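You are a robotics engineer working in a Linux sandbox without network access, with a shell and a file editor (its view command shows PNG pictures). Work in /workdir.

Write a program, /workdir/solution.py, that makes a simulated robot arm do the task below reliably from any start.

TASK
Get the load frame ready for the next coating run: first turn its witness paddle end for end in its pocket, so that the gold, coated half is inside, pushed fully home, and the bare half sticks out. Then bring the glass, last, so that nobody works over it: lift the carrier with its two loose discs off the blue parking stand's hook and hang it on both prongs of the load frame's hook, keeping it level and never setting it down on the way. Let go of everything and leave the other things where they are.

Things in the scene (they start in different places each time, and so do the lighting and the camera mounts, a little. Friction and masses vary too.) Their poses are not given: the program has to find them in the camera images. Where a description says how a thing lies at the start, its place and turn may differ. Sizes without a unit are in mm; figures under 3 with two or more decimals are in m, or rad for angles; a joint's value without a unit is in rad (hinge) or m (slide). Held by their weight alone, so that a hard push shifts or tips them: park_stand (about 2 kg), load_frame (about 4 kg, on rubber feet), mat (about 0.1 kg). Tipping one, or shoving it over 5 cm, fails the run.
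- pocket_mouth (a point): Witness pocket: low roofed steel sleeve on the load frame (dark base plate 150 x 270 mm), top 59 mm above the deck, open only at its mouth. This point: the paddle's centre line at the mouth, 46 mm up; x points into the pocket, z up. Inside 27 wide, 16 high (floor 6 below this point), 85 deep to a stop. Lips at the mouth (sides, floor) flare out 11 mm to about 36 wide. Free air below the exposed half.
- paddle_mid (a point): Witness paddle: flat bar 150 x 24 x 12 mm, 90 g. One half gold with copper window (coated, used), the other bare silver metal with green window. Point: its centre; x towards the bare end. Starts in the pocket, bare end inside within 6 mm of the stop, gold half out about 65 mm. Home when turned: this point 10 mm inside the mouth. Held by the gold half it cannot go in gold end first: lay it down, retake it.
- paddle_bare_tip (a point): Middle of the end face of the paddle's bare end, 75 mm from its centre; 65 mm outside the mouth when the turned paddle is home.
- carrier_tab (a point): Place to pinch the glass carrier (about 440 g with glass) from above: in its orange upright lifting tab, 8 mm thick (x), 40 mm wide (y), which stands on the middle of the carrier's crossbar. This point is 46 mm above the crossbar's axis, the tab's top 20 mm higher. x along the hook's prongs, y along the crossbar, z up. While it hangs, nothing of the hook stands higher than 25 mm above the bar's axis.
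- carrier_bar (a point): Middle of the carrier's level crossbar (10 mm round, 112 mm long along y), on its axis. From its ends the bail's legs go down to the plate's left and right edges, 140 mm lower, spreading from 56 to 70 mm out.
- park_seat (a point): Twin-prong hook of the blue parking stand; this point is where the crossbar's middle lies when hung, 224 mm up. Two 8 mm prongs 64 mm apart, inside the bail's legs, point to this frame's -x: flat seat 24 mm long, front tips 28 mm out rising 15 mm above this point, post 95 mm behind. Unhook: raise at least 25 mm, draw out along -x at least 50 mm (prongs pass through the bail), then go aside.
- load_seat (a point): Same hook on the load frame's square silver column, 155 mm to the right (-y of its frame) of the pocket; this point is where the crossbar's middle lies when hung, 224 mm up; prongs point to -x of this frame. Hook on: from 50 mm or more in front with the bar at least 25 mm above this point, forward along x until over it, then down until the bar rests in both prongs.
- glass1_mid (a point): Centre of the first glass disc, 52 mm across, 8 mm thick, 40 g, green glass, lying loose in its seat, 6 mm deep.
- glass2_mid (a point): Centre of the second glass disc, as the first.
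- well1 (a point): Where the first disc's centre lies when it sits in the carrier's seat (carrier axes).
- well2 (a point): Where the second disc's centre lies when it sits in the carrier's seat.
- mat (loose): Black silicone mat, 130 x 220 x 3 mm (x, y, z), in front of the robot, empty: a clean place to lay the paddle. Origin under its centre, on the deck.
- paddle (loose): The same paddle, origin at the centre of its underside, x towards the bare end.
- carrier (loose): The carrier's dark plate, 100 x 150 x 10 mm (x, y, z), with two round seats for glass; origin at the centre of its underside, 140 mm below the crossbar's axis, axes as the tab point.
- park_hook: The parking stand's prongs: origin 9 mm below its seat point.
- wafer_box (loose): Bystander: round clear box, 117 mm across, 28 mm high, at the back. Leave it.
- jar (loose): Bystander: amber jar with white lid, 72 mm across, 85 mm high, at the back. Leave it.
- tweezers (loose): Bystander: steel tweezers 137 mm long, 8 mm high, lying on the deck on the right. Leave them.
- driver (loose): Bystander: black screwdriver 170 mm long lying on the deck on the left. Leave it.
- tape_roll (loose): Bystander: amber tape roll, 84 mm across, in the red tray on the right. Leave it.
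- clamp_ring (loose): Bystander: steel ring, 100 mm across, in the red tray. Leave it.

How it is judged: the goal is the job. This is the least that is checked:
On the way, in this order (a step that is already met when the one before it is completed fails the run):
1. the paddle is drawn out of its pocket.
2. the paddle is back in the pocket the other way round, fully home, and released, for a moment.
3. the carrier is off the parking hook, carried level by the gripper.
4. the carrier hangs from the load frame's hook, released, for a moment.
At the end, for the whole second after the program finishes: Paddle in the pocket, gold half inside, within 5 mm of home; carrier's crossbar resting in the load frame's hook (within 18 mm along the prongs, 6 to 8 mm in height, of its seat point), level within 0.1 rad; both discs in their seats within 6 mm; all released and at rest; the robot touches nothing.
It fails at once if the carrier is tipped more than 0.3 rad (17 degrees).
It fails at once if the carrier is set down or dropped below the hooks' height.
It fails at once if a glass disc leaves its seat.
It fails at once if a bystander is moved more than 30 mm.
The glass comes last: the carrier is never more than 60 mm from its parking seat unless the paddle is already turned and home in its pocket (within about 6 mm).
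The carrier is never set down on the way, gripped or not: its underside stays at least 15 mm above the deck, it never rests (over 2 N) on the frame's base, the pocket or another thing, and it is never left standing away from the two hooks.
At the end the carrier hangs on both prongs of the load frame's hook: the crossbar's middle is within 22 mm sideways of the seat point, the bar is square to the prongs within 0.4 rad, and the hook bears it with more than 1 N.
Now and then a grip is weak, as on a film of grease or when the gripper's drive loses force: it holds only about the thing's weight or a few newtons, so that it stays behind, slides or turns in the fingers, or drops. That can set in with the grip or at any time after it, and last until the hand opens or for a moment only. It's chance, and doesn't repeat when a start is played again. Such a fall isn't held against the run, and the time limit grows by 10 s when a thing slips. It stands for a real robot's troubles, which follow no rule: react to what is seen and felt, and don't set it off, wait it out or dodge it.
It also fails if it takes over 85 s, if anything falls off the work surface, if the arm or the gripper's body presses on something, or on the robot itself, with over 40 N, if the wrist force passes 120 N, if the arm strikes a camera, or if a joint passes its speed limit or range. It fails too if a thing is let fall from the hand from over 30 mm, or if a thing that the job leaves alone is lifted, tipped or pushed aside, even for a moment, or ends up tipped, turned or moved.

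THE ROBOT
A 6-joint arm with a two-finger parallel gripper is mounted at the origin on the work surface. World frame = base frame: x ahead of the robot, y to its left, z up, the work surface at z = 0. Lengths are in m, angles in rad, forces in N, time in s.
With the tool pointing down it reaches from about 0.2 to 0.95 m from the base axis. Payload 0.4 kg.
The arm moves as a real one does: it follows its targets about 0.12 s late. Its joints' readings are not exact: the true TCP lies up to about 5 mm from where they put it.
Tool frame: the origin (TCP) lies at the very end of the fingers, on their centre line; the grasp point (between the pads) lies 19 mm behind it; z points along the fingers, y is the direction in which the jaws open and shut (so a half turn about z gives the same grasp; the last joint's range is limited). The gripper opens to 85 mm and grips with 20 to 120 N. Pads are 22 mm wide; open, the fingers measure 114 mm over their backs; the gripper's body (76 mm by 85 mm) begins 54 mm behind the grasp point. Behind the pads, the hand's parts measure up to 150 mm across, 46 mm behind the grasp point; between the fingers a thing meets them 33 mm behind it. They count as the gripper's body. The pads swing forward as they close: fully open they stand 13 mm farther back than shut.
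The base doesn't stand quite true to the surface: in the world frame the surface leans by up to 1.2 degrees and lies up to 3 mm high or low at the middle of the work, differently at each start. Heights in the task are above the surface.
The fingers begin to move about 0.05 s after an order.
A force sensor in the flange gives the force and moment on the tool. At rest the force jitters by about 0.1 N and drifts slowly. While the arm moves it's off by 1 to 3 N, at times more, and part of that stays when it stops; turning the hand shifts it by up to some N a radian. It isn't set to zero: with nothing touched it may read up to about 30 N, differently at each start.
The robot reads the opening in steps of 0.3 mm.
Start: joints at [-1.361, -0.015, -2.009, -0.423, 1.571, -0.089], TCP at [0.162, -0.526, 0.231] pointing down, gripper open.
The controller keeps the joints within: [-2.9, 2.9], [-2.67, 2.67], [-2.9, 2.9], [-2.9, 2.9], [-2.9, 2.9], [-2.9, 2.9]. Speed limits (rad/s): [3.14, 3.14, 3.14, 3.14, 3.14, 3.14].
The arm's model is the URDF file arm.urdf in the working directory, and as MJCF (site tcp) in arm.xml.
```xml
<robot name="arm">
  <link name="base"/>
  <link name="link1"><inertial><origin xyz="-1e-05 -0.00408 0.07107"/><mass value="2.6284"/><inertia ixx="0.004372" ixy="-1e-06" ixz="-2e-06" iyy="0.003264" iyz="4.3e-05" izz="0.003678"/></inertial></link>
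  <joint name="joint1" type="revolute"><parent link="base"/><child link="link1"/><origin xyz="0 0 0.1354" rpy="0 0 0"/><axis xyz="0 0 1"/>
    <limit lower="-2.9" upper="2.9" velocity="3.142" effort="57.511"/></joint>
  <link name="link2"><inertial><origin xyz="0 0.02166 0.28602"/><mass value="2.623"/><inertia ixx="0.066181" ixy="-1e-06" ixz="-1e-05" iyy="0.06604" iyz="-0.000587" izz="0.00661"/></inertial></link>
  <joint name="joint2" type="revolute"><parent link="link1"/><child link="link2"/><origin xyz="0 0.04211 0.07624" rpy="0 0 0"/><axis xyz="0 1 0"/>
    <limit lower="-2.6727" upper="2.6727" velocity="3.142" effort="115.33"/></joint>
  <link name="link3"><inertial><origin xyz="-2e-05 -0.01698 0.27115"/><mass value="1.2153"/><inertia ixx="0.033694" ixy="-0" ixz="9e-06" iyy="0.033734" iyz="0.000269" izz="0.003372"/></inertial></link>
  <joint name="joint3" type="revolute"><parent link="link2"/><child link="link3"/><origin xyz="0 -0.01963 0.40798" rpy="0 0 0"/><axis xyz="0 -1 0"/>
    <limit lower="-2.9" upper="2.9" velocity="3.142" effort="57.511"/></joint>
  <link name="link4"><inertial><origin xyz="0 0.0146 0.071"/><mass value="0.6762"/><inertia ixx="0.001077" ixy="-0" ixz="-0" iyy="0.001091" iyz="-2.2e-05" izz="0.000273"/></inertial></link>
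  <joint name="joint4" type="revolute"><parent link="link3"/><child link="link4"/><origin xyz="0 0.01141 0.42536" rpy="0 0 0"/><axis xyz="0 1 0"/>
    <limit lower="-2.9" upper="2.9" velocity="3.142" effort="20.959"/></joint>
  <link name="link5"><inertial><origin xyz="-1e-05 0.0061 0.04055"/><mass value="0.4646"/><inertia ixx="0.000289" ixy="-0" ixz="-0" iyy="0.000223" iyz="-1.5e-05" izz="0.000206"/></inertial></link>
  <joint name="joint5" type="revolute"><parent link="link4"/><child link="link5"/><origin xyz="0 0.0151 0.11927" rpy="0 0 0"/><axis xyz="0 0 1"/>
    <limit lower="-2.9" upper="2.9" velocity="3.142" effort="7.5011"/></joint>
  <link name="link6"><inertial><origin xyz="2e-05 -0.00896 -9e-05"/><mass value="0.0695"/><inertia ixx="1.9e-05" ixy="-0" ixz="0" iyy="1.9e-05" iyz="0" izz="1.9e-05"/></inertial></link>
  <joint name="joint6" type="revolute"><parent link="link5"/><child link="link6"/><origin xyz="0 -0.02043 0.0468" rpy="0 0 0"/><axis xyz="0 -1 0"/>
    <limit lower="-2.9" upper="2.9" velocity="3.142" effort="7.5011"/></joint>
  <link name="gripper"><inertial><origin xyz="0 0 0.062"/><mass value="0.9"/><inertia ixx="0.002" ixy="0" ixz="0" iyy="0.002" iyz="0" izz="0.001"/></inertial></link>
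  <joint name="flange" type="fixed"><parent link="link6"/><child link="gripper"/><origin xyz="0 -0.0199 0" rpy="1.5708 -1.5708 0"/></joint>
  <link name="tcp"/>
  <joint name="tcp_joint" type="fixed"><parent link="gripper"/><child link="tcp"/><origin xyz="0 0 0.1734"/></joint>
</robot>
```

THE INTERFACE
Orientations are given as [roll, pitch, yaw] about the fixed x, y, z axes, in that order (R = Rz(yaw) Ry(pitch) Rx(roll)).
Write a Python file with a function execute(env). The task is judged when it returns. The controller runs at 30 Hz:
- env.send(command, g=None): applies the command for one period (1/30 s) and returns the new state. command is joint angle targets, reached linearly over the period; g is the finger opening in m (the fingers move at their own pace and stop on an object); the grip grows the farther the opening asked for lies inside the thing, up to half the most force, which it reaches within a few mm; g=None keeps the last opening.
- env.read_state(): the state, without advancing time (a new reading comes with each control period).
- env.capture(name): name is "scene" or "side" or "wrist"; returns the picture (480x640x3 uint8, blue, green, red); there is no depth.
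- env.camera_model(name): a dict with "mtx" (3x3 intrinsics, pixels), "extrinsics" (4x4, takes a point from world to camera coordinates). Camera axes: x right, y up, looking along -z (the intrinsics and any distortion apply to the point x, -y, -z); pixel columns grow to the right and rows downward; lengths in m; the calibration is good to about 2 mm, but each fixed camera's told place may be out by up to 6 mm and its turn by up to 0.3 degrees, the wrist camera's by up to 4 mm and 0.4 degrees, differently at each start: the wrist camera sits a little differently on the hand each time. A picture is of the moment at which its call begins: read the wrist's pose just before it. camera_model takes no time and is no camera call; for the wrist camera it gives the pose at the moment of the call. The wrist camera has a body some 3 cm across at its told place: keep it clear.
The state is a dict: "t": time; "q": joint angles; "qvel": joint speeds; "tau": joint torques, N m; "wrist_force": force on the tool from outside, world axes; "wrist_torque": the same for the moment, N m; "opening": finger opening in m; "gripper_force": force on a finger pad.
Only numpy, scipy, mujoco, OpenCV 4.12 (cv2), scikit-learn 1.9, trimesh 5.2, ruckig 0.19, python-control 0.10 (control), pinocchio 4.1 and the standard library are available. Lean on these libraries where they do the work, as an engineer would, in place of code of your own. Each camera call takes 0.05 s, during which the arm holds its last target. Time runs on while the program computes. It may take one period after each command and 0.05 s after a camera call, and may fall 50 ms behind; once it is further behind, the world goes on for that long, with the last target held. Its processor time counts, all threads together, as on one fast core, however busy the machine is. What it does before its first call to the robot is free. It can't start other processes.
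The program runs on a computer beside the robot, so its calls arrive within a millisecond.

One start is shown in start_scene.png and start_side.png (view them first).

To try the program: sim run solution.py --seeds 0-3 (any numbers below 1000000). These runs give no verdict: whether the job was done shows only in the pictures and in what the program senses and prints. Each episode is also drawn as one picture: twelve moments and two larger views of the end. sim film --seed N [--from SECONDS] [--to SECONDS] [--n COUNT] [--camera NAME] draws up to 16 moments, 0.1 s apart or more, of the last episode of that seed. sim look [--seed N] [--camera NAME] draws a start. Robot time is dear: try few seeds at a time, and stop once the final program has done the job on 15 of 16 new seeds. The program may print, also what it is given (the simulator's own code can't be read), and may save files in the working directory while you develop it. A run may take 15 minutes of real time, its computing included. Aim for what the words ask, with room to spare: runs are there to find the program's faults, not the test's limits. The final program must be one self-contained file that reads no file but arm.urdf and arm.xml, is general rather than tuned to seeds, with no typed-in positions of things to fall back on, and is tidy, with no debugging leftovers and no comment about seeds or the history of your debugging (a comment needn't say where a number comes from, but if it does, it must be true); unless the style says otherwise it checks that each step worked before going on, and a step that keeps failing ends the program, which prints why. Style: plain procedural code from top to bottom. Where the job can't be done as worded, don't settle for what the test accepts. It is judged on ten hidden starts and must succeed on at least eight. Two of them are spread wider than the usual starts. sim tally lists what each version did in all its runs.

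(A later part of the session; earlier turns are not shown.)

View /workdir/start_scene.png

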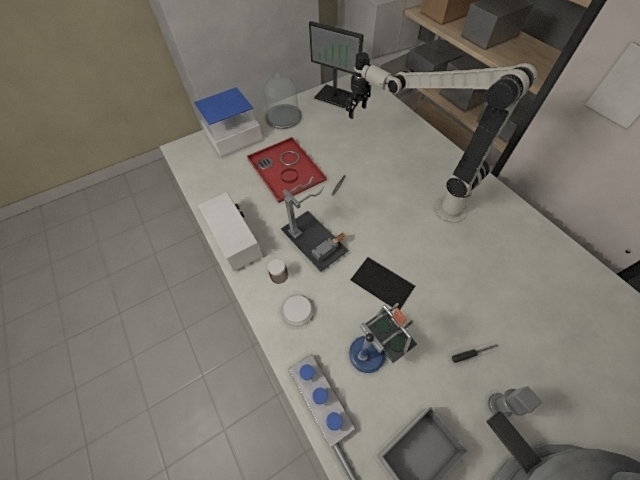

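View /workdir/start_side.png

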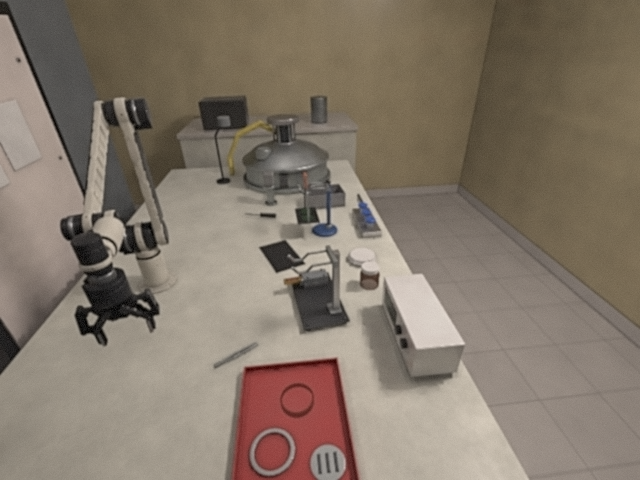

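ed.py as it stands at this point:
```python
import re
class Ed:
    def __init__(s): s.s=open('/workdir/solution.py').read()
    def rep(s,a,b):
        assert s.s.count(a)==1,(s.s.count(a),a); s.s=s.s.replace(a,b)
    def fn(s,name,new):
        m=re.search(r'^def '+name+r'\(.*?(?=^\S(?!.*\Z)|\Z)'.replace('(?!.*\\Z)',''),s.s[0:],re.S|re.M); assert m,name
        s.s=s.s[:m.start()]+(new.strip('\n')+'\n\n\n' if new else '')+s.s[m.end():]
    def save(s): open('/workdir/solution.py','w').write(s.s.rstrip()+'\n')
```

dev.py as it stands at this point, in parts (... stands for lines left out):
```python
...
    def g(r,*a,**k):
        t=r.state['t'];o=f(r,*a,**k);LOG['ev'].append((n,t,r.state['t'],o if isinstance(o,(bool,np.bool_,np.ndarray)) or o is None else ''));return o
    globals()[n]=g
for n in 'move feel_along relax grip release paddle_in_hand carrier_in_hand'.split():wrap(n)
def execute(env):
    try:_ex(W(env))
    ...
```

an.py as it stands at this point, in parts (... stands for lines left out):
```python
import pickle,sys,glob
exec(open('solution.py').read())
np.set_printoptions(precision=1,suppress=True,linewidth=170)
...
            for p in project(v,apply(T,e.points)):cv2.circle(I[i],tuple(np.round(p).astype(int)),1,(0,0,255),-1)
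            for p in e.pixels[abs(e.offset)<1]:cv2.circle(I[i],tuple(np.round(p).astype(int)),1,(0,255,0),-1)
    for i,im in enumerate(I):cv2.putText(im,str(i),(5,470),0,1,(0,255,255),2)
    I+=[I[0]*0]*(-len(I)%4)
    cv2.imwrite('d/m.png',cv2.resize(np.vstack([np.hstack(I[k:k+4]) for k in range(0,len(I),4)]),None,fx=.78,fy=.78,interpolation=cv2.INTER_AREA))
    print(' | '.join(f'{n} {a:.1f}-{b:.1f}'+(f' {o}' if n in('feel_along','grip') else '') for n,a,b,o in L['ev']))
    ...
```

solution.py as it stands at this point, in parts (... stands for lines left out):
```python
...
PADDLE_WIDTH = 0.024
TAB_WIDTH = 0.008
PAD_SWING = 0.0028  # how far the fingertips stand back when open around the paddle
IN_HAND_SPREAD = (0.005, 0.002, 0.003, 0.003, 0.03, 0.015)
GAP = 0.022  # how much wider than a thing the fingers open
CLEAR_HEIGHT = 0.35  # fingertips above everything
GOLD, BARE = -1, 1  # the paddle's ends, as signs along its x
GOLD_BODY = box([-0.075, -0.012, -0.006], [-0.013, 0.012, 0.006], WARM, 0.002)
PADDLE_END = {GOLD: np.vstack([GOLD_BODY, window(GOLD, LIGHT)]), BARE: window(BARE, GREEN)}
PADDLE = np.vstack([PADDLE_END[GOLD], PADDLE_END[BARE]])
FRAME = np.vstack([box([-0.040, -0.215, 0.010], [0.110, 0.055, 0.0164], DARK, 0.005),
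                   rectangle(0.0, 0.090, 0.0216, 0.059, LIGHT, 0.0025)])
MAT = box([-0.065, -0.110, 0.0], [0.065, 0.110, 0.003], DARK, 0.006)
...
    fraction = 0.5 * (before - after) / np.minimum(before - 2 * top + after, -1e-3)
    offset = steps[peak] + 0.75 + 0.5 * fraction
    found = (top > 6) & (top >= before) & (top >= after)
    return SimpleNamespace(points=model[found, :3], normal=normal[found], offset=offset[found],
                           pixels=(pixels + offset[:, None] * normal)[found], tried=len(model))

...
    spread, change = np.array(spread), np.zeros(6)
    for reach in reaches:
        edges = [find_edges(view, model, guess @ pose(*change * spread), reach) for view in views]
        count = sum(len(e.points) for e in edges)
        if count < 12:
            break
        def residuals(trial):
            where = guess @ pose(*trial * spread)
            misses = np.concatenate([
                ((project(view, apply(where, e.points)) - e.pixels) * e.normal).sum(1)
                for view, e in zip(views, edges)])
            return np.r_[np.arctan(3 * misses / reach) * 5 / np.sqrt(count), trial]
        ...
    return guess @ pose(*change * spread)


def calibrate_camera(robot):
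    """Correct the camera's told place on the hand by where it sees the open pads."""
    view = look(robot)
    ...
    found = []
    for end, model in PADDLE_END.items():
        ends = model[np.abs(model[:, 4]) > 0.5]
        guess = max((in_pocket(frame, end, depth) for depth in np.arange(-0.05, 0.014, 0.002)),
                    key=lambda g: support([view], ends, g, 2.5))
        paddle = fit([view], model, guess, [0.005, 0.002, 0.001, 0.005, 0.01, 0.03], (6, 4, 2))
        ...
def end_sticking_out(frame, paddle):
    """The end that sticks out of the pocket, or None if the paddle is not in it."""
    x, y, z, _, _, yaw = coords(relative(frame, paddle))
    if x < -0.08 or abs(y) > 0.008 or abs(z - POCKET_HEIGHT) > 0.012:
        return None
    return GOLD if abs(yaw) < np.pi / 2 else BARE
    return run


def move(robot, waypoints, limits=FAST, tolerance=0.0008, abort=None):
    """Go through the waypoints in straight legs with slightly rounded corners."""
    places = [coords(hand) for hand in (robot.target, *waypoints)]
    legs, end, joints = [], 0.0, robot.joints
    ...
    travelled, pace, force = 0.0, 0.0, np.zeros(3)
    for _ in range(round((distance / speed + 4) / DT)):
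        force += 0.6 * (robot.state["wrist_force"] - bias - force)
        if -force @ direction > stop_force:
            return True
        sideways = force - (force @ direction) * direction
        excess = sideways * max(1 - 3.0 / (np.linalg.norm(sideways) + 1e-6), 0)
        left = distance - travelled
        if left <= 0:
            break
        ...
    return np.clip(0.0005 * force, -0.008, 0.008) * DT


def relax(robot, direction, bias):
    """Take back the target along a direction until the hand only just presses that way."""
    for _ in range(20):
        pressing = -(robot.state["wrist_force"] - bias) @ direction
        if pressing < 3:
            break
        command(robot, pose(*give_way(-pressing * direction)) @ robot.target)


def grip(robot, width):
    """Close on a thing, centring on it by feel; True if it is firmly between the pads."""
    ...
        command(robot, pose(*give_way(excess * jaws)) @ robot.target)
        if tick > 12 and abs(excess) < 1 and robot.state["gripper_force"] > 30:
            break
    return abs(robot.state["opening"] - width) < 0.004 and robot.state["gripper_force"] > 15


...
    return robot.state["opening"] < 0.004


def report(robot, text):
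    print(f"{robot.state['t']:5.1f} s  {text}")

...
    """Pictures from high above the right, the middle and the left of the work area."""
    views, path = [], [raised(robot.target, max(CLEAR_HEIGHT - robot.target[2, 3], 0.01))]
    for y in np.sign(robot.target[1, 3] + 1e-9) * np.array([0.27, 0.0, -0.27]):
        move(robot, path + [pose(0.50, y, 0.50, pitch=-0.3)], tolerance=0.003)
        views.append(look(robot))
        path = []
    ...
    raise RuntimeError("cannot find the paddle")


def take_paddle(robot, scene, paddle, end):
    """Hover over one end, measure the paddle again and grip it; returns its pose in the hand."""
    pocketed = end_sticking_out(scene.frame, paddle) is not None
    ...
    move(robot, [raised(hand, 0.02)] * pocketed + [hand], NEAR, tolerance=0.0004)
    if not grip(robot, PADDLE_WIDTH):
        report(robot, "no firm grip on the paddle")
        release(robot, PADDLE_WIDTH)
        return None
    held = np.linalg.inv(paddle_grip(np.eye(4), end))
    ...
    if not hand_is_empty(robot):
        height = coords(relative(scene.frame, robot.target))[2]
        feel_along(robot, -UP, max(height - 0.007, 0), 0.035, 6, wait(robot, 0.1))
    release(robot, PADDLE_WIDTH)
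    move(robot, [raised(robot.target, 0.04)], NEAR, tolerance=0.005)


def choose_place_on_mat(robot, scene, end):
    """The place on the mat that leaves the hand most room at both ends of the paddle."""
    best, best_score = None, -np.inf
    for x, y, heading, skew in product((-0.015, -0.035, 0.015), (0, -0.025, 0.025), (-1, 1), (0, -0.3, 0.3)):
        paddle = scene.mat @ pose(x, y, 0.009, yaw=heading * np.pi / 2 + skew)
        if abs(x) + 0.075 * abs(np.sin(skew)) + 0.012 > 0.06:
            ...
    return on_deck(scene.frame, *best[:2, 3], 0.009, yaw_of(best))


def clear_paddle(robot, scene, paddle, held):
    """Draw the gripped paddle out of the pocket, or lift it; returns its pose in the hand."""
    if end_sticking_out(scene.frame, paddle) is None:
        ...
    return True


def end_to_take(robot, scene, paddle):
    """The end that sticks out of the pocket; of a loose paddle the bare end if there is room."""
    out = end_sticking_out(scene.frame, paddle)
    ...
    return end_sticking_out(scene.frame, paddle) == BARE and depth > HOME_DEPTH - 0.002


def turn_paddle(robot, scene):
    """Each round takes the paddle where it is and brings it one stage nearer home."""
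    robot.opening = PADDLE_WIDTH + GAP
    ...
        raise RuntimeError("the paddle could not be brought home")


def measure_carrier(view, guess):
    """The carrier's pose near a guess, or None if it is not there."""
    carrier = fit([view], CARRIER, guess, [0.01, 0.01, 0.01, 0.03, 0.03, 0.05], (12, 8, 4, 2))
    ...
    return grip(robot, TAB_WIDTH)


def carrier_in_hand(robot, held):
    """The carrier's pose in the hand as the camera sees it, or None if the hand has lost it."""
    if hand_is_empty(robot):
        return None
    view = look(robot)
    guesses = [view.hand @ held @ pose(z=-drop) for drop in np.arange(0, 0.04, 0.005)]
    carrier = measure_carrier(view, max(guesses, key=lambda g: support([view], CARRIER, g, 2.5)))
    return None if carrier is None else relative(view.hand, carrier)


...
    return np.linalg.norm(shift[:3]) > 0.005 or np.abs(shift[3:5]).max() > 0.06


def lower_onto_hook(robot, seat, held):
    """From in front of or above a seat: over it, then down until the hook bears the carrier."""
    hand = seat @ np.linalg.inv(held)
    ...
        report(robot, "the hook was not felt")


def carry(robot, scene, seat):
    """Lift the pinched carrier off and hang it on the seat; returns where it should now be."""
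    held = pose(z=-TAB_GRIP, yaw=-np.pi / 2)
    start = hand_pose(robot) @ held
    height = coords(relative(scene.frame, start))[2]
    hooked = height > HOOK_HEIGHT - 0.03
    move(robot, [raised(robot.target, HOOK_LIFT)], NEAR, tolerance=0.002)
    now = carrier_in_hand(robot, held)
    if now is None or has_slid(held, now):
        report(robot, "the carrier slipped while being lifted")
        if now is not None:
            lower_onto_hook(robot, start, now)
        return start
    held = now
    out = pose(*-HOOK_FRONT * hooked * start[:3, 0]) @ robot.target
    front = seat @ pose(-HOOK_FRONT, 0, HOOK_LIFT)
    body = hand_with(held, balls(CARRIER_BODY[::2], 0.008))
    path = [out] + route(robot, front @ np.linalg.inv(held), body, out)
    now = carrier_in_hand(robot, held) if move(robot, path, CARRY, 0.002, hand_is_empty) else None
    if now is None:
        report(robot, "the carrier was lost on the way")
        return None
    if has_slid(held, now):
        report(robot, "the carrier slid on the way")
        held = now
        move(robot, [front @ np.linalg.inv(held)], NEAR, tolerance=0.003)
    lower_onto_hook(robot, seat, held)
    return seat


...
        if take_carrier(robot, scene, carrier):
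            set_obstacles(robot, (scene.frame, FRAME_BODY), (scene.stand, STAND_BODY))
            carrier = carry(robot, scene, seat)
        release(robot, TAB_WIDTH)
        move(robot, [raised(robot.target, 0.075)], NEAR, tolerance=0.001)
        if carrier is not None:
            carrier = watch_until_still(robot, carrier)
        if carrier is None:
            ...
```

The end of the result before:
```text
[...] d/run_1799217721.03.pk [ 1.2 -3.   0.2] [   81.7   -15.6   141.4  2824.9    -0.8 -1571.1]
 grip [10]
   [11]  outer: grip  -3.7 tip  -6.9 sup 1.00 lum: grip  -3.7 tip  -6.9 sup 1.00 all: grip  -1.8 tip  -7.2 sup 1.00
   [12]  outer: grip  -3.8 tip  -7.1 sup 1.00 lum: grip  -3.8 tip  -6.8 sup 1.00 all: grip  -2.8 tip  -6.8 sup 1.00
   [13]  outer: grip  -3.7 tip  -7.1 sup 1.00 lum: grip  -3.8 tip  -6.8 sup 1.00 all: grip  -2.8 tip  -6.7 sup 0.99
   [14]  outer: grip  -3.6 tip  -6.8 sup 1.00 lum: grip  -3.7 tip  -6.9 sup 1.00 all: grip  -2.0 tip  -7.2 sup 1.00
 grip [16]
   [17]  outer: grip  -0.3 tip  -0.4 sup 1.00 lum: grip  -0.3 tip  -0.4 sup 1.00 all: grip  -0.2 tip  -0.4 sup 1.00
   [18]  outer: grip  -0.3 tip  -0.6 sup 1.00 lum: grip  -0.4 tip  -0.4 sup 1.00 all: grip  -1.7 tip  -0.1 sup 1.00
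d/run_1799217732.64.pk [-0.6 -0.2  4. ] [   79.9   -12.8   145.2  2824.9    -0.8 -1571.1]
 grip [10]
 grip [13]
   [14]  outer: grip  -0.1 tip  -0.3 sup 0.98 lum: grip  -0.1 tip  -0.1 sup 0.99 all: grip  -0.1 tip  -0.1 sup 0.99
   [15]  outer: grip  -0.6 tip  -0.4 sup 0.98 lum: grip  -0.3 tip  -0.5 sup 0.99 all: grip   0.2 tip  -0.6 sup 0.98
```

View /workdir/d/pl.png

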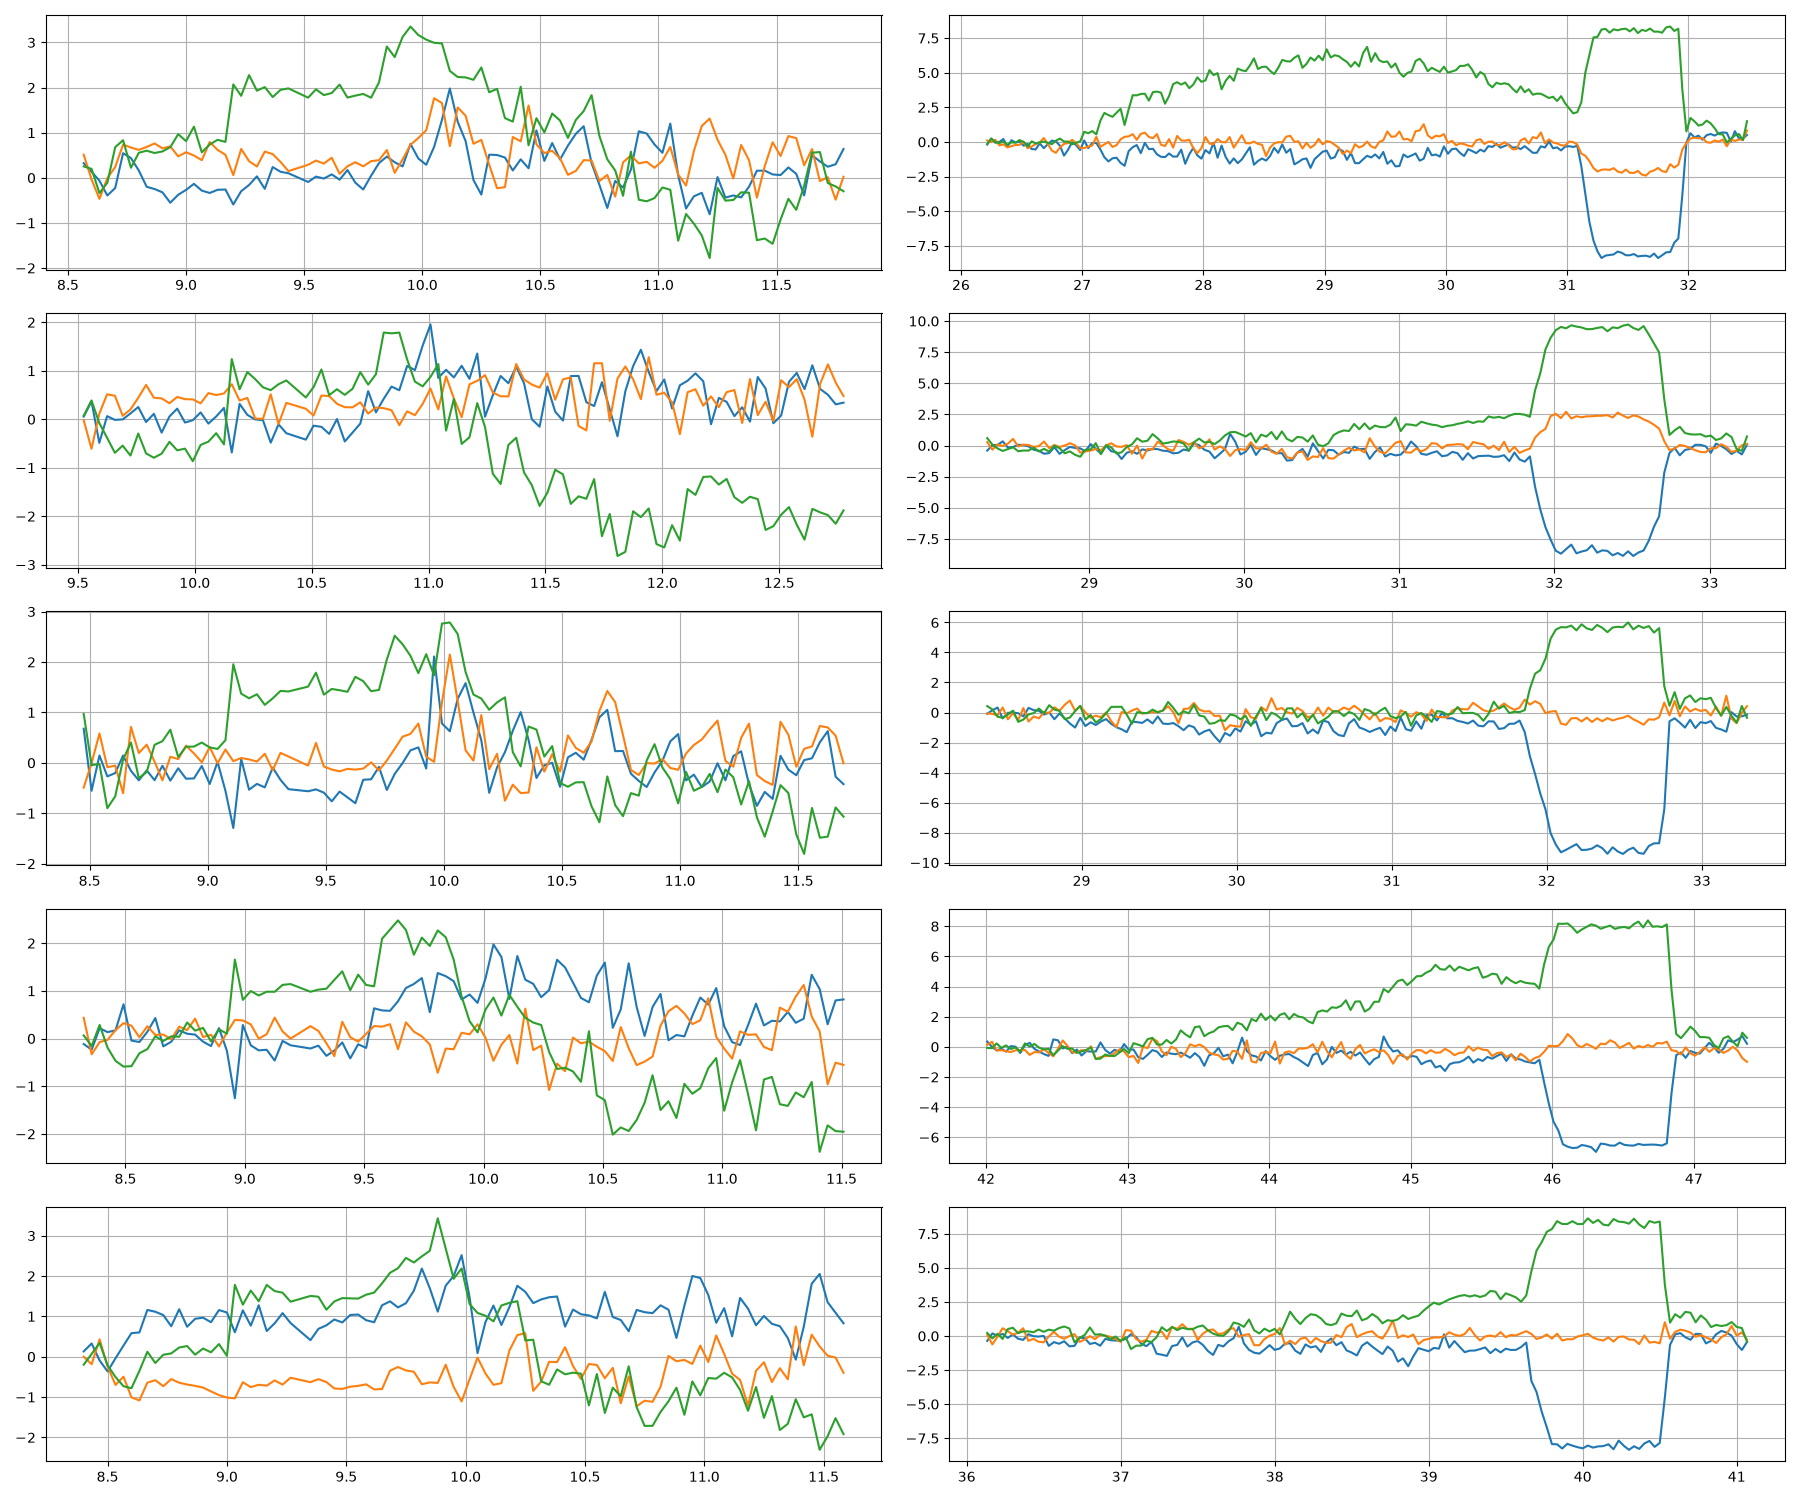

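```bash
cd /workdir; python - <<'E'
from ed import Ed
e=Ed()
e.rep("SimpleNamespace(points=model[found, :3],","SimpleNamespace(rows=model[found],")
e.rep("sum(len(e.points) for e in edges)","sum(len(e.rows) for e in edges)")
e.rep("apply(where, e.points))","apply(where, e.rows[:, :3]))")
e.rep("def calibrate_camera(robot):",'''def traced(view, model, seen, believed):
    """The model's level edges moved to where this picture shows them, given the true pose."""
    edges = find_edges(view, model, seen, 2.5)
    camera = relative(believed, view.camera)
    rays = np.c_[(edges.pixels - view.mtx[:2, 2]) / view.mtx.diagonal()[:2], np.ones(len(edges.rows))]
    rays = rays @ camera[:3, :3].T
    points = camera[:3, 3] + rays * (edges.rows[:, 2:3] - camera[2, 3]) / rays[:, 2:]
    return np.c_[points, edges.rows[:, 3:]]


def calibrate_camera(robot):''')
e.rep("FRAME = np.vstack([box","WINDOWS = PADDLE[np.isin(PADDLE[:, 15], (LIGHT, DARK))]\nFRAME = np.vstack([box")
e.rep("IN_HAND_SPREAD = (0.005, 0.002, 0.003, 0.003, 0.03, 0.015)\n","POCKET_PLAY = 0.004  # between the paddle and the pocket's roof\n")
e.rep("guess = max((in_pocket(frame, end, depth) for depth in np.arange(-0.05, 0.014, 0.002)),","guess = max((resting_in_pocket(frame, end, depth) for depth in np.arange(-0.05, 0.014, 0.002)),")
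e.fn('in_pocket','''
def in_pocket(frame, end_out, depth):
    """The paddle's pose clear of floor and roof, with its centre `depth` inside the mouth."""
    return frame @ pose(depth, 0, POCKET_HEIGHT + POCKET_PLAY / 2, yaw=np.pi * (end_out == BARE))


def resting_in_pocket(frame, end_out, depth):
    """The paddle left to itself: once its centre is outside, it tips until it meets the roof."""
    sag = POCKET_PLAY / (0.075 + depth) if depth < -0.002 else 0.0
    return frame @ pose(z=POCKET_HEIGHT, pitch=-sag) @ pose(depth, yaw=np.pi * (end_out == BARE))
''')
e.rep("abs(z - POCKET_HEIGHT) > 0.012","abs(z - POCKET_HEIGHT) > 0.014")
e.rep("def move(robot, waypoints, limits=FAST, tolerance=0.0008, abort=None):\n    \"\"\"Go through the waypoints in straight legs with slightly rounded corners.\"\"\"",
 "def move(robot, waypoints, limits=FAST, tolerance=0.0008, abort=None):\n    \"\"\"Go through the waypoints in straight legs with rounded corners; False if aborted.\"\"\"")
e.rep('''        if -force @ direction > stop_force:
            return True
''','''        if -force @ direction > stop_force:
            return True
        if hand_is_empty(robot):
            break
''')
e.fn('relax','''
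def relax(robot, direction, bias):
    """Take back the target along a direction until the hand only just presses that way."""
    for _ in range(10):
        pressing = -(robot.state["wrist_force"] - bias) @ direction
        if pressing < 3:
            break
        command(robot, pose(*give_way(-2 * pressing * direction)) @ robot.target)
''')
e.rep('''    return abs(robot.state["opening"] - width) < 0.004 and robot.state["gripper_force"] > 15''','''    return abs(robot.state["opening"] - width) < 0.004 and not grip_is_weak(robot)''')
e.rep("def report(robot, text):",'''def grip_is_weak(robot):
    return hand_is_empty(robot) or robot.state["gripper_force"] < 25


def report(robot, text):''')
e.rep("pose(0.50, y, 0.50, pitch=-0.3)","pose(0.50, y, 0.53, pitch=-0.3)")
s=e.s
a=s.index("def take_paddle");b=s.index("def choose_place_on_mat")
s=s[:a]+'''def measure_paddle(scene, view, paddle):
    """The paddle's pose from close above, or None if it is not there."""
    end = end_sticking_out(scene.frame, paddle)
    if end is not None:
        measure_frame(scene, view)
        model = PADDLE_END[end]
        paddle = resting_in_pocket(scene.frame, end, coords(relative(scene.frame, paddle))[0])
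    else:
        model = PADDLE
        free = fit([view], model, paddle, [0.01, 0.01, 0.005, 0.005, 0.15, 0.05], (14, 10, 6, 4, 2))
        if not is_level(scene, free):
            return free if support([view], model, free, 2) > 0.45 else None
        height = coords(relative(scene.frame, paddle))[2]
        paddle = on_deck(scene.frame, *free[:2, 3], height, yaw_of(free))
    paddle = fit([view], model, paddle, [0.01, 0.01, 1e-4, 1e-4, 1e-4, 0.05], (12, 6, 4, 2))
    return paddle if support([view], model, paddle, 2) > 0.45 else None


def is_level(scene, paddle):
    return abs(paddle[:3, 0] @ scene.frame[:3, 2]) < 0.06


def take_paddle(robot, scene, paddle, end):
    """Hover over one end, measure the paddle again and grip it; returns the hold, or None."""
    loose = end_sticking_out(scene.frame, paddle) is None
    robot.opening = PADDLE_WIDTH + GAP
    move(robot, route(robot, raised(paddle_grip(paddle, end), 0.04)))
    paddle = measure_paddle(scene, look(robot), paddle)
    if paddle is None:
        report(robot, "the paddle is not where it was expected")
        return None
    hand = paddle_grip(paddle, end)
    path = [raised(hand, 0.02), hand]
    if loose:
        move(robot, [raised(hand, 0.02), raised(hand, 0.003)], NEAR)
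        if not feel_along(robot, -UP, 0.028, 0.010, 4, wait(robot, 0.1)):
            raise RuntimeError("the fingers do not meet the surface beside the paddle")
        print('touch', (hand_pose(robot)[2,3]+0.0048-hand[2,3])*1e3)
        if is_level(scene, paddle):
            hand[2, 3] = hand_pose(robot)[2, 3] + PAD_SWING + 0.002
        else:
            hand[2, 3] = max(hand_pose(robot)[2, 3] + PAD_SWING + 0.001, hand[2, 3] - 0.003)
        path = [hand]
    move(robot, path, NEAR, tolerance=0.0006)
    if not grip(robot, PADDLE_WIDTH):
        report(robot, "no firm grip on the paddle")
        release(robot, PADDLE_WIDTH)
        return None
    return note_hold(robot, end, loose, is_level(scene, paddle))


def note_hold(robot, end, loose, level):
    """The gripped paddle's pose in the hand, and its windows as the camera now sees them."""
    view = look(robot)
    model = WINDOWS if loose else WINDOWS[WINDOWS[:, 0] * end > 0]
    paddle = view.hand @ np.linalg.inv(paddle_grip(np.eye(4), end))
    give = 1e-4 if level else 0.005
    paddle = fit([view], model, paddle, [0.005, 0.002, give, 1e-4, 1e-4, 0.015], (10, 6, 3))
    seen = fit([view], model, paddle, [0.005, 0.002, 0.003, 0.003, 0.03, 0.015], (5, 3, 2))
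    return SimpleNamespace(pose=relative(view.hand, paddle), marks=traced(view, model, seen, paddle),
                           end=end, level=level)


def still_held(robot, hold):
    """Check the paddle against its look when gripped; a small slip is taken into the hold."""
    if grip_is_weak(robot):
        return False
    view = look(robot)
    expected = view.hand @ hold.pose
    paddle = fit([view], hold.marks, expected, [0.005, 0.001, 0.004, 0.003, 0.05, 0.01], (10, 6, 3, 2))
    shift = relative(expected, paddle)
    points = np.array([[hold.end * PADDLE_GRIP, 0, 0], [-hold.end * 0.075, 0, 0]])
    at_pads, at_tip = np.linalg.norm(apply(shift, points) - points, axis=1)
    print('inhand', (apply(shift, points) - points).ravel()*1e3, support([view], hold.marks, paddle))
    if support([view], hold.marks, paddle) < 0.6 or at_pads > 0.006 or at_tip > 0.018:
        return False
    if at_tip > (0.002 if hold.end == BARE else 0.006):
        report(robot, f"the paddle's tip has moved {1000 * at_tip:.0f} mm in the hand")
        hold.pose = hold.pose @ shift
    return True


def put_down_here(robot, scene):
    """Lower a paddle that has slipped in the fingers until it bears, and let go of it."""
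    report(robot, "the paddle slipped")
    bias = wait(robot, 0.2)
    height = coords(relative(scene.frame, robot.target))[2]
    feel_along(robot, -UP, max(height - 0.007, 0), 0.025, 6, bias)
    release(robot, PADDLE_WIDTH)


'''+s[b:]
a=s.index("def clear_paddle");b=s.index("def end_to_take")
s=s[:a]+'''def free_paddle(robot, scene, hold):
    """Draw the gripped paddle out of the pocket, or lift it; True if it came along."""
    paddle = robot.target @ hold.pose
    depth, _, height = coords(relative(scene.frame, paddle))[:3]
    if end_sticking_out(scene.frame, paddle) is None:
        move(robot, [raised(robot.target, max(0.044 - height, 0.015))], NEAR, 0.002, grip_is_weak)
    else:
        bias = wait(robot, 0.1)
        move(robot, [raised(robot.target, POCKET_PLAY / 2)], NEAR, tolerance=0.003)
        if feel_along(robot, -scene.frame[:3, 0], depth + 0.125, 0.07, 20, bias):
            raise RuntimeError("the paddle is stuck in the pocket")
        settle(robot, 0.002)
    return still_held(robot, hold)


def bring_paddle(robot, hold, place):
    """Carry the paddle to a place, turning it well in front of everything; True if still held."""
    body = hand_with(hold.pose, PADDLE_BODY)
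    path = route(robot, place @ np.linalg.inv(hold.pose), body, pulls=(0.04, 0.08, 0.12, 0.17))
    return move(robot, path, CARRY, 0.002, grip_is_weak) and still_held(robot, hold)


def lay_on_mat(robot, scene, hold):
    """Lay the held paddle on the mat; returns where it lies, or None if it slipped."""
    place = choose_place_on_mat(robot, scene, hold.end)
    if not bring_paddle(robot, hold, raised(place, 0.035)):
        put_down_here(robot, scene)
        return None
    move(robot, [raised(place @ np.linalg.inv(hold.pose), 0.008)], NEAR, 0.001, hand_is_empty)
    bias = wait(robot, 0.1)
    touched = feel_along(robot, -UP, 0.018, 0.010, 3.5, bias)
    relax(robot, -UP, bias)
    release(robot, PADDLE_WIDTH)
    report(robot, "the paddle lies on the mat" if touched else "the mat was not felt")
    return place if touched else None


def line_up_paddle(robot, scene, hold):
    """Bring the gold tip just in front of the lips; True if the paddle is still held."""
    if not bring_paddle(robot, hold, in_pocket(scene.frame, BARE, -0.125)):
        return False
    ready = in_pocket(scene.frame, BARE, -0.093) @ np.linalg.inv(hold.pose)
    return move(robot, [ready @ pose(-0.02), ready], NEAR, 0.0005, grip_is_weak)


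def push_home(robot, scene, hold):
    """Slide the held paddle in to the stop and let go; False if it had to be drawn back."""
    def depth(hand):
        return coords(relative(scene.frame, hand @ hold.pose))[0]

    inward, bias = scene.frame[:3, 0], wait(robot, 0.15)
    stages = ((-0.068, 0.025, 7), (HOME_DEPTH - 0.005, 0.05, 10), (HOME_DEPTH + 0.005, 0.008, 6))
    for goal, speed, force in stages:
        left = goal - depth(robot.target)
        if left > 0 and feel_along(robot, inward, left, speed, force, bias):
            break
    relax(robot, inward, bias)
    reached = depth(hand_pose(robot))
    if reached < -0.03:
        report(robot, f"the paddle stopped {1000 * (HOME_DEPTH - reached):.0f} mm short of home")
        feel_along(robot, -inward, reached + 0.125, 0.07, 20, bias)
        settle(robot, 0.002)
        return False
    release(robot, PADDLE_WIDTH)
    return True


'''+s[b:]
a=s.index("def turn_paddle");b=s.index("def measure_carrier")
s=s[:a]+'''def advance_paddle(robot, scene, paddle):
    """Bring the paddle one stage nearer home; returns its pose after that, if known."""
    end = end_to_take(robot, scene, paddle)
    already_turned = end_sticking_out(scene.frame, paddle) == BARE
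    hold = take_paddle(robot, scene, paddle, end)
    if hold is None:
        return None
    if already_turned:
        depth = coords(relative(scene.frame, robot.target @ hold.pose))[0]
        centred = in_pocket(scene.frame, BARE, depth) @ np.linalg.inv(hold.pose)
        move(robot, [centred], NEAR, tolerance=0.002)
        held = insert = True
    else:
        held = free_paddle(robot, scene, hold)
        insert = held and end == BARE and hold.level
        if insert:
            held = line_up_paddle(robot, scene, hold)
    if held and insert:
        if push_home(robot, scene, hold):
            return inspect_pocket(robot, scene)
        held = still_held(robot, hold)
    if held:
        return lay_on_mat(robot, scene, hold)
    put_down_here(robot, scene)
    return None


def turn_paddle(robot, scene):
    """Two rounds do it, pocket to mat and mat to pocket; the others are for mishaps."""
    robot.opening = PADDLE_WIDTH + GAP
    paddle = inspect_pocket(robot, scene)
    for rounds_left in reversed(range(3 + TRIES)):
        if paddle is None:
            paddle = find_paddle(robot, scene)
        if is_home(scene, paddle):
            return
        if rounds_left:
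            paddle = advance_paddle(robot, scene, paddle)
    raise RuntimeError("the paddle could not be brought home")


'''+s[b:]
e.s=s
e.fn('route','''
def route(robot, goal, body=HAND_BODY, start=None, pulls=(0, 0.05, 0.1, 0.17)):
    """Waypoints of the shortest clear way: straight, drawn in towards the base, or over the top."""
    start, goal = coords(robot.target if start is None else start), coords(goal)
    lead = []
    if body is HAND_BODY and robot.beside_paddle:
        start[2] += 0.03
        lead = [pose(*start)]
    wanted = min(0.028, clearance(robot, [start, goal], body) - 0.002)
    floors = (0.0, CLEAR_HEIGHT) if body is HAND_BODY else (0.0,)
    paths = []
    for first, last, floor in product(pulls, pulls, floors):
        leave, arrive = drawn_in(start, first), drawn_in(goal, last)
        over = [np.r_[p[:2], max(p[2], floor), p[3:]] for p in (leave, arrive)]
        path = np.array([start, leave, *over, arrive, goal])
        steps = np.linalg.norm(np.diff(path[:, :3], axis=0), axis=1)
        keep = np.r_[True, np.abs(np.diff(path, axis=0)).max(1) > 1e-6]
        paths.append((steps.sum() + 0.05 * keep.sum(), path[keep]))
    best, best_room = None, -np.inf
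    for _, path in sorted(paths, key=lambda entry: entry[0]):
        places = [np.linspace(a, b, 2 + int(np.abs((b - a) * [80, 80, 80, 8, 8, 8]).max()))
                  for a, b in zip(path, path[1:])]
        room = clearance(robot, np.vstack([start, *places]), body)
        if room > best_room:
            best, best_room = path, room
        if room >= wanted:
            break
    if best_room < min(wanted, 0.004):
        raise RuntimeError(f"no clear way to {goal[:3].round(3)}")
    return [pose(*place) for place in best[1:]]
'''.replace('''    lead = []
    if body is HAND_BODY and robot.beside_paddle:
        start[2] += 0.03
        lead = [pose(*start)]
''',''))
e.s=e.s.replace("release(robot, PADDLE_WIDTH)","let_go(robot, PADDLE_WIDTH, 0.038)")
e.fn('release','''
def let_go(robot, width, rise):
    """Open the fingers and rise clear of the thing."""
    robot.opening = width + GAP
    for _ in range(25):
        command(robot, robot.target)
        if robot.state["opening"] > robot.opening - 0.002:
            break
    move(robot, [raised(robot.target, rise)], CARRY, tolerance=0.004)
''')
e.rep('''    return move(robot, path, CARRY, 0.002, grip_is_weak) and still_held(robot, hold)''','''    return move(robot, path, CARRY, 0.002, grip_is_weak) and still_held(robot, hold)''')
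e.fn('carrier_in_hand','''
def carrier_in_hand(robot, held):
    """The carrier's pose in the hand, as the camera sees it or else as last known."""
    view = look(robot)
    guesses = [view.hand @ held @ pose(z=-drop) for drop in np.arange(0, 0.046, 0.005)]
    carrier = measure_carrier(view, max(guesses, key=lambda g: support([view], CARRIER, g, 2.5)))
    return held if carrier is None else relative(view.hand, carrier)
''')
e.fn('lower_onto_hook','''
def lower_onto(robot, seat, held):
    """Lower the carrier from above a seat until the seat bears it."""
    def gap(hand):
        return (hand @ held)[2, 3] - seat[2, 3]

    bias = wait(robot, 0.15)
    for goal, speed, force in ((0.007, 0.05, 7), (-0.009, 0.010, 4.5)):
        left = gap(robot.target) - goal
        if left > 0 and feel_along(robot, -UP, left, speed, force, bias):
            return
    if not hand_is_empty(robot):
        held = carrier_in_hand(robot, held)
        if gap(hand_pose(robot)) < -0.007:
            raise RuntimeError("the hook does not bear the carrier")
''')
e.fn('carry','''
def carry(robot, scene, seat):
    """Lift the pinched carrier off and lower it on the seat; returns where it should now be."""
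    pinched = pose(z=-TAB_GRIP, yaw=-np.pi / 2)
    start = hand_pose(robot) @ pinched
    firm = move(robot, [raised(robot.target, HOOK_LIFT)], NEAR, 0.002, grip_is_weak)
    held = carrier_in_hand(robot, pinched)
    if not firm or grip_is_weak(robot) or has_slid(pinched, held):
        report(robot, "the carrier slipped while being lifted")
        lower_onto(robot, start, held)
        return start
    hooked = start[2, 3] > HOOK_HEIGHT - 0.04
    out = pose(*-HOOK_FRONT * hooked * start[:3, 0]) @ robot.target
    front = seat @ pose(-HOOK_FRONT, 0, HOOK_LIFT)
    body = hand_with(held, balls(CARRIER_BODY[::2], 0.008))
    path = [out] + route(robot, front @ np.linalg.inv(held), body, out)
    if not move(robot, path, CARRY, 0.003, hand_is_empty):
        report(robot, "the carrier was lost on the way")
        return None
    path, now = [], carrier_in_hand(robot, held)
    if has_slid(held, now):
        report(robot, "the carrier slid on the way")
        path, held = [front @ np.linalg.inv(now)], now
    over = raised(seat, HOOK_LIFT) @ np.linalg.inv(held)
    if move(robot, path + [over], NEAR, 0.002, hand_is_empty):
        lower_onto(robot, seat, held)
    return seat
''')
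e.rep('''        release(robot, TAB_WIDTH)
        move(robot, [raised(robot.target, 0.075)], NEAR, tolerance=0.001)
''','''        let_go(robot, TAB_WIDTH, 0.075)
''')
e.rep("product((-0.015, -0.035, 0.015),","product((-0.015, -0.035, -0.003),")
e.save()
E
sed -i "s/for n in 'move feel_along relax grip release paddle_in_hand carrier_in_hand'/for n in 'move feel_along relax grip let_go still_held carrier_in_hand'/" dev.py
sed -i 's/e\.points/e.rows[:,:3]/; s/I=\[s\[2\].copy() for s in L\[.shots.\]\]/I=[s[2].copy() for s in L["shots"]]/; s/^    I+=\[I\[0\]\*0\]/    I=[im for i,im in enumerate(I) if i==len(I)-1 or L["shots"][i+1][0]["t"]-L["shots"][i][0]["t"]>.2][int(os.environ.get("A",0)):][:20]\n    I+=[I[0]*0]/; s/^import pickle,sys,glob/import pickle,sys,glob,os/' an.py
sim run dev.py --seeds 5-10 | grep -v drawn
```

```text
seed 5: ran (50.86 s, 0.54 s of it while the program computed)
  peaks (forces smoothed over 0.04 s; joint_speed as a share of its limit): {'wrist_N': 18.89, 'joint_speed': 0.62}
  printed:
      4.5 s  found the load frame, the carrier and the mat
    depth 8.374002002708991
    inhand [ 0.1 -0.   0.2  0.1  0.1 -0.4] 0.989247311827957
    inhand [-1.9  0.1 -3.1 -2.   0.4 -7.2] 0.989247311827957
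     14.9 s  the paddle's tip has moved 7 mm in the hand
     18.1 s  the paddle lies on the mat
    depth -200.44363522770863
    touch 1.492783398156155
    inhand [ 0.  -0.   0.1  0.   0.  -0.4] 1.0
    inhand [-0.1  0.   0.3 -0.1  0.1  1. ] 0.9603960396039604
    depth 10.551285469089787
     34.9 s  the paddle is turned and home
    swing [ 0.6  1.1  0.2 -0.7 -0.4  0.5  0.7  0.1 -0.3 -0.2  0.3  0.4  0.1 -0.   0. ]
    hang [ 1.2 -0.7 -2.2  1.6  3.3 -4.9]
     49.5 s  the carrier hangs on the load frame
    d/run_1799218143.91.pk
seed 6: ran (51.33 s, 0.78 s of it while the program computed)
  peaks (forces smoothed over 0.04 s; joint_speed as a share of its limit): {'wrist_N': 18.81, 'joint_speed': 0.62}
  printed:
      4.5 s  found the load frame, the carrier and the mat
    depth 10.095391718989543
    inhand [-0.1  0.  -0.1 -0.1  0.1 -1. ] 0.978494623655914
    inhand [ 1.3  0.   2.   1.3 -0.4  4. ] 0.6881720430107527
     17.5 s  the paddle lies on the mat
    depth -231.23900844682277
    touch 6.828558024603957
    inhand [ 0.  -0.   0.1  0.   0.  -0.3] 0.9873417721518988
    inhand [ 0.1  0.1 -0.2  0.1  0.1  0.2] 0.9746835443037974
    depth 10.592600050549073
     34.0 s  the paddle is turned and home
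    swing [ 0.6  1.  -0.1 -1.  -0.6  0.5  0.6 -0.1 -0.7 -0.3  0.3  0.3 -0.1 -0.3 -0.2 -0.   0. ]
    hang [ 0.7 -0.5 -1.7 -1.7  4.9 -1.2]
     50.0 s  the carrier hangs on the load frame
    d/run_1799218148.10.pk
seed 7: ran (58.33 s, 0.5 s of it while the program computed)
  peaks (forces smoothed over 0.04 s; joint_speed as a share of its limit): {'wrist_N': 18.89, 'joint_speed': 0.61}
  printed:
      4.5 s  found the load frame, the carrier and the mat
    depth 8.067737907122952
    inhand [-0.   0.   0.1 -0.  -0.1 -0.4] 0.9285714285714286
    inhand [ 1.3 -0.1  2.1  1.3 -0.1  5.3] 0.8095238095238095
     18.4 s  the paddle lies on the mat
    depth 39.05930038268546
    touch 1.40890113024306
     24.6 s  the paddle slipped
    depth 37.28099506202764
    touch 4.797761794763942
    inhand [ 0.  -0.  -0.2  0.  -0.  -0.6] 0.9753086419753086
    inhand [ 0.1 -0.  -0.5  0.1 -0.3 -2. ] 0.8888888888888888
     36.2 s  the paddle's tip has moved 2 mm in the hand
    depth 10.356223386625729
     43.1 s  the paddle is turned and home
    swing [0.  0.3 0.2 0.1 0. ]
    hang [ 1.  -1.6 -2.5 -0.  -4.  -3.4]
     57.0 s  the carrier hangs on the load frame
    d/run_1799218155.36.pk
seed 8: ran (50.4 s, 0.58 s of it while the program computed)
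  peaks (forces smoothed over 0.04 s; joint_speed as a share of its limit): {'wrist_N': 19.58, 'joint_speed': 0.62}
  printed:
      4.5 s  found the load frame, the carrier and the mat
    depth 7.94770654169219
    inhand [-0.2  0.  -0.2 -0.2 -0.1 -0.6] 1.0
    inhand [-1.2  0.1 -1.7 -1.2 -0.1 -4.3] 0.8604651162790697
     18.1 s  the paddle lies on the mat
    depth -229.02857396804788
    touch -0.555743200031566
    inhand [-0.   0.1 -0.  -0.  -0.  -0.6] 1.0
    inhand [-0.1  0.2  0.3 -0.1  0.1 -0.1] 0.9081632653061225
    depth 10.606617694053355
     34.6 s  the paddle is turned and home
    swing [0.3 0.5 0.3 0.  0. ]
    hang [ 0.9 -0.2 -2.6  5.4 -5.  -1.7]
     49.0 s  the carrier hangs on the load frame
    d/run_1799218143.00.pk
seed 9: ran (51.0 s, 0.75 s of it while the program computed)
  peaks (forces smoothed over 0.04 s; joint_speed as a share of its limit): {'wrist_N': 21.87, 'joint_speed': 0.62}
  printed:
      4.5 s  found the load frame, the carrier and the mat
    depth 6.253989524593773
    inhand [-0.1  0.  -0.1 -0.1  0.1 -0.6] 0.978494623655914
    inhand [-1.7  0.1 -2.7 -1.8  0.1 -5.2] 0.9139784946236559
     17.9 s  the paddle lies on the mat
    depth -111.66750308988865
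    touch 1.5430177073959506
    inhand [-0.   0.1 -0.  -0.   0.  -0.4] 1.0
    inhand [-0.3  0.1  0.6 -0.3  0.2  2.2] 0.8910891089108911
     27.6 s  the paddle's tip has moved 2 mm in the hand
    depth 10.519473153711601
     34.2 s  the paddle is turned and home
    swing [ 0.7  1.  -0.1 -1.2 -0.6  0.5  0.6 -0.2 -0.8 -0.4  0.3  0.3 -0.2 -0.5 -0.2  0.   0. ]
    hang [ 0.9 -1.3 -1.3  3.   9.1  0.8]
     49.6 s  the carrier hangs on the load frame
    d/run_1799218262.90.pk
seed 10: ran (49.28 s, 0.43 s of it while the program computed)
  peaks (forces smoothed over 0.04 s; joint_speed as a share of its limit): {'wrist_N': 17.16, 'joint_speed': 0.62}
  printed:
      4.5 s  found the load frame, the carrier and the mat
    depth 5.404848296157394
    inhand [ 0.   0.   0.1  0.  -0.  -0.2] 1.0
    inhand [ 0.7 -0.3  1.1  0.7  0.3  1.9] 0.9342105263157895
     17.2 s  the paddle lies on the mat
    depth -177.2559895770829
    touch 1.904367350912369
    inhand [ 0.   0.  -0.2  0.   0.  -0.2] 1.0
    inhand [-0.   0.   0.  -0.   0.2  0.5] 1.0
    depth 10.604952445215643
     33.4 s  the paddle is turned and home
    swing [ 0.5  0.9 -0.3 -1.1 -0.6  0.5  0.5 -0.2 -0.8 -0.4  0.2  0.3 -0.2 -0.5 -0.3 -0.   0. ]
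    hang [ 0.5 -1.3 -1.2 -2.9  6.4 -2.3]
     47.9 s  the carrier hangs on the load frame
    d/run_1799218260.67.pk
6 run
```

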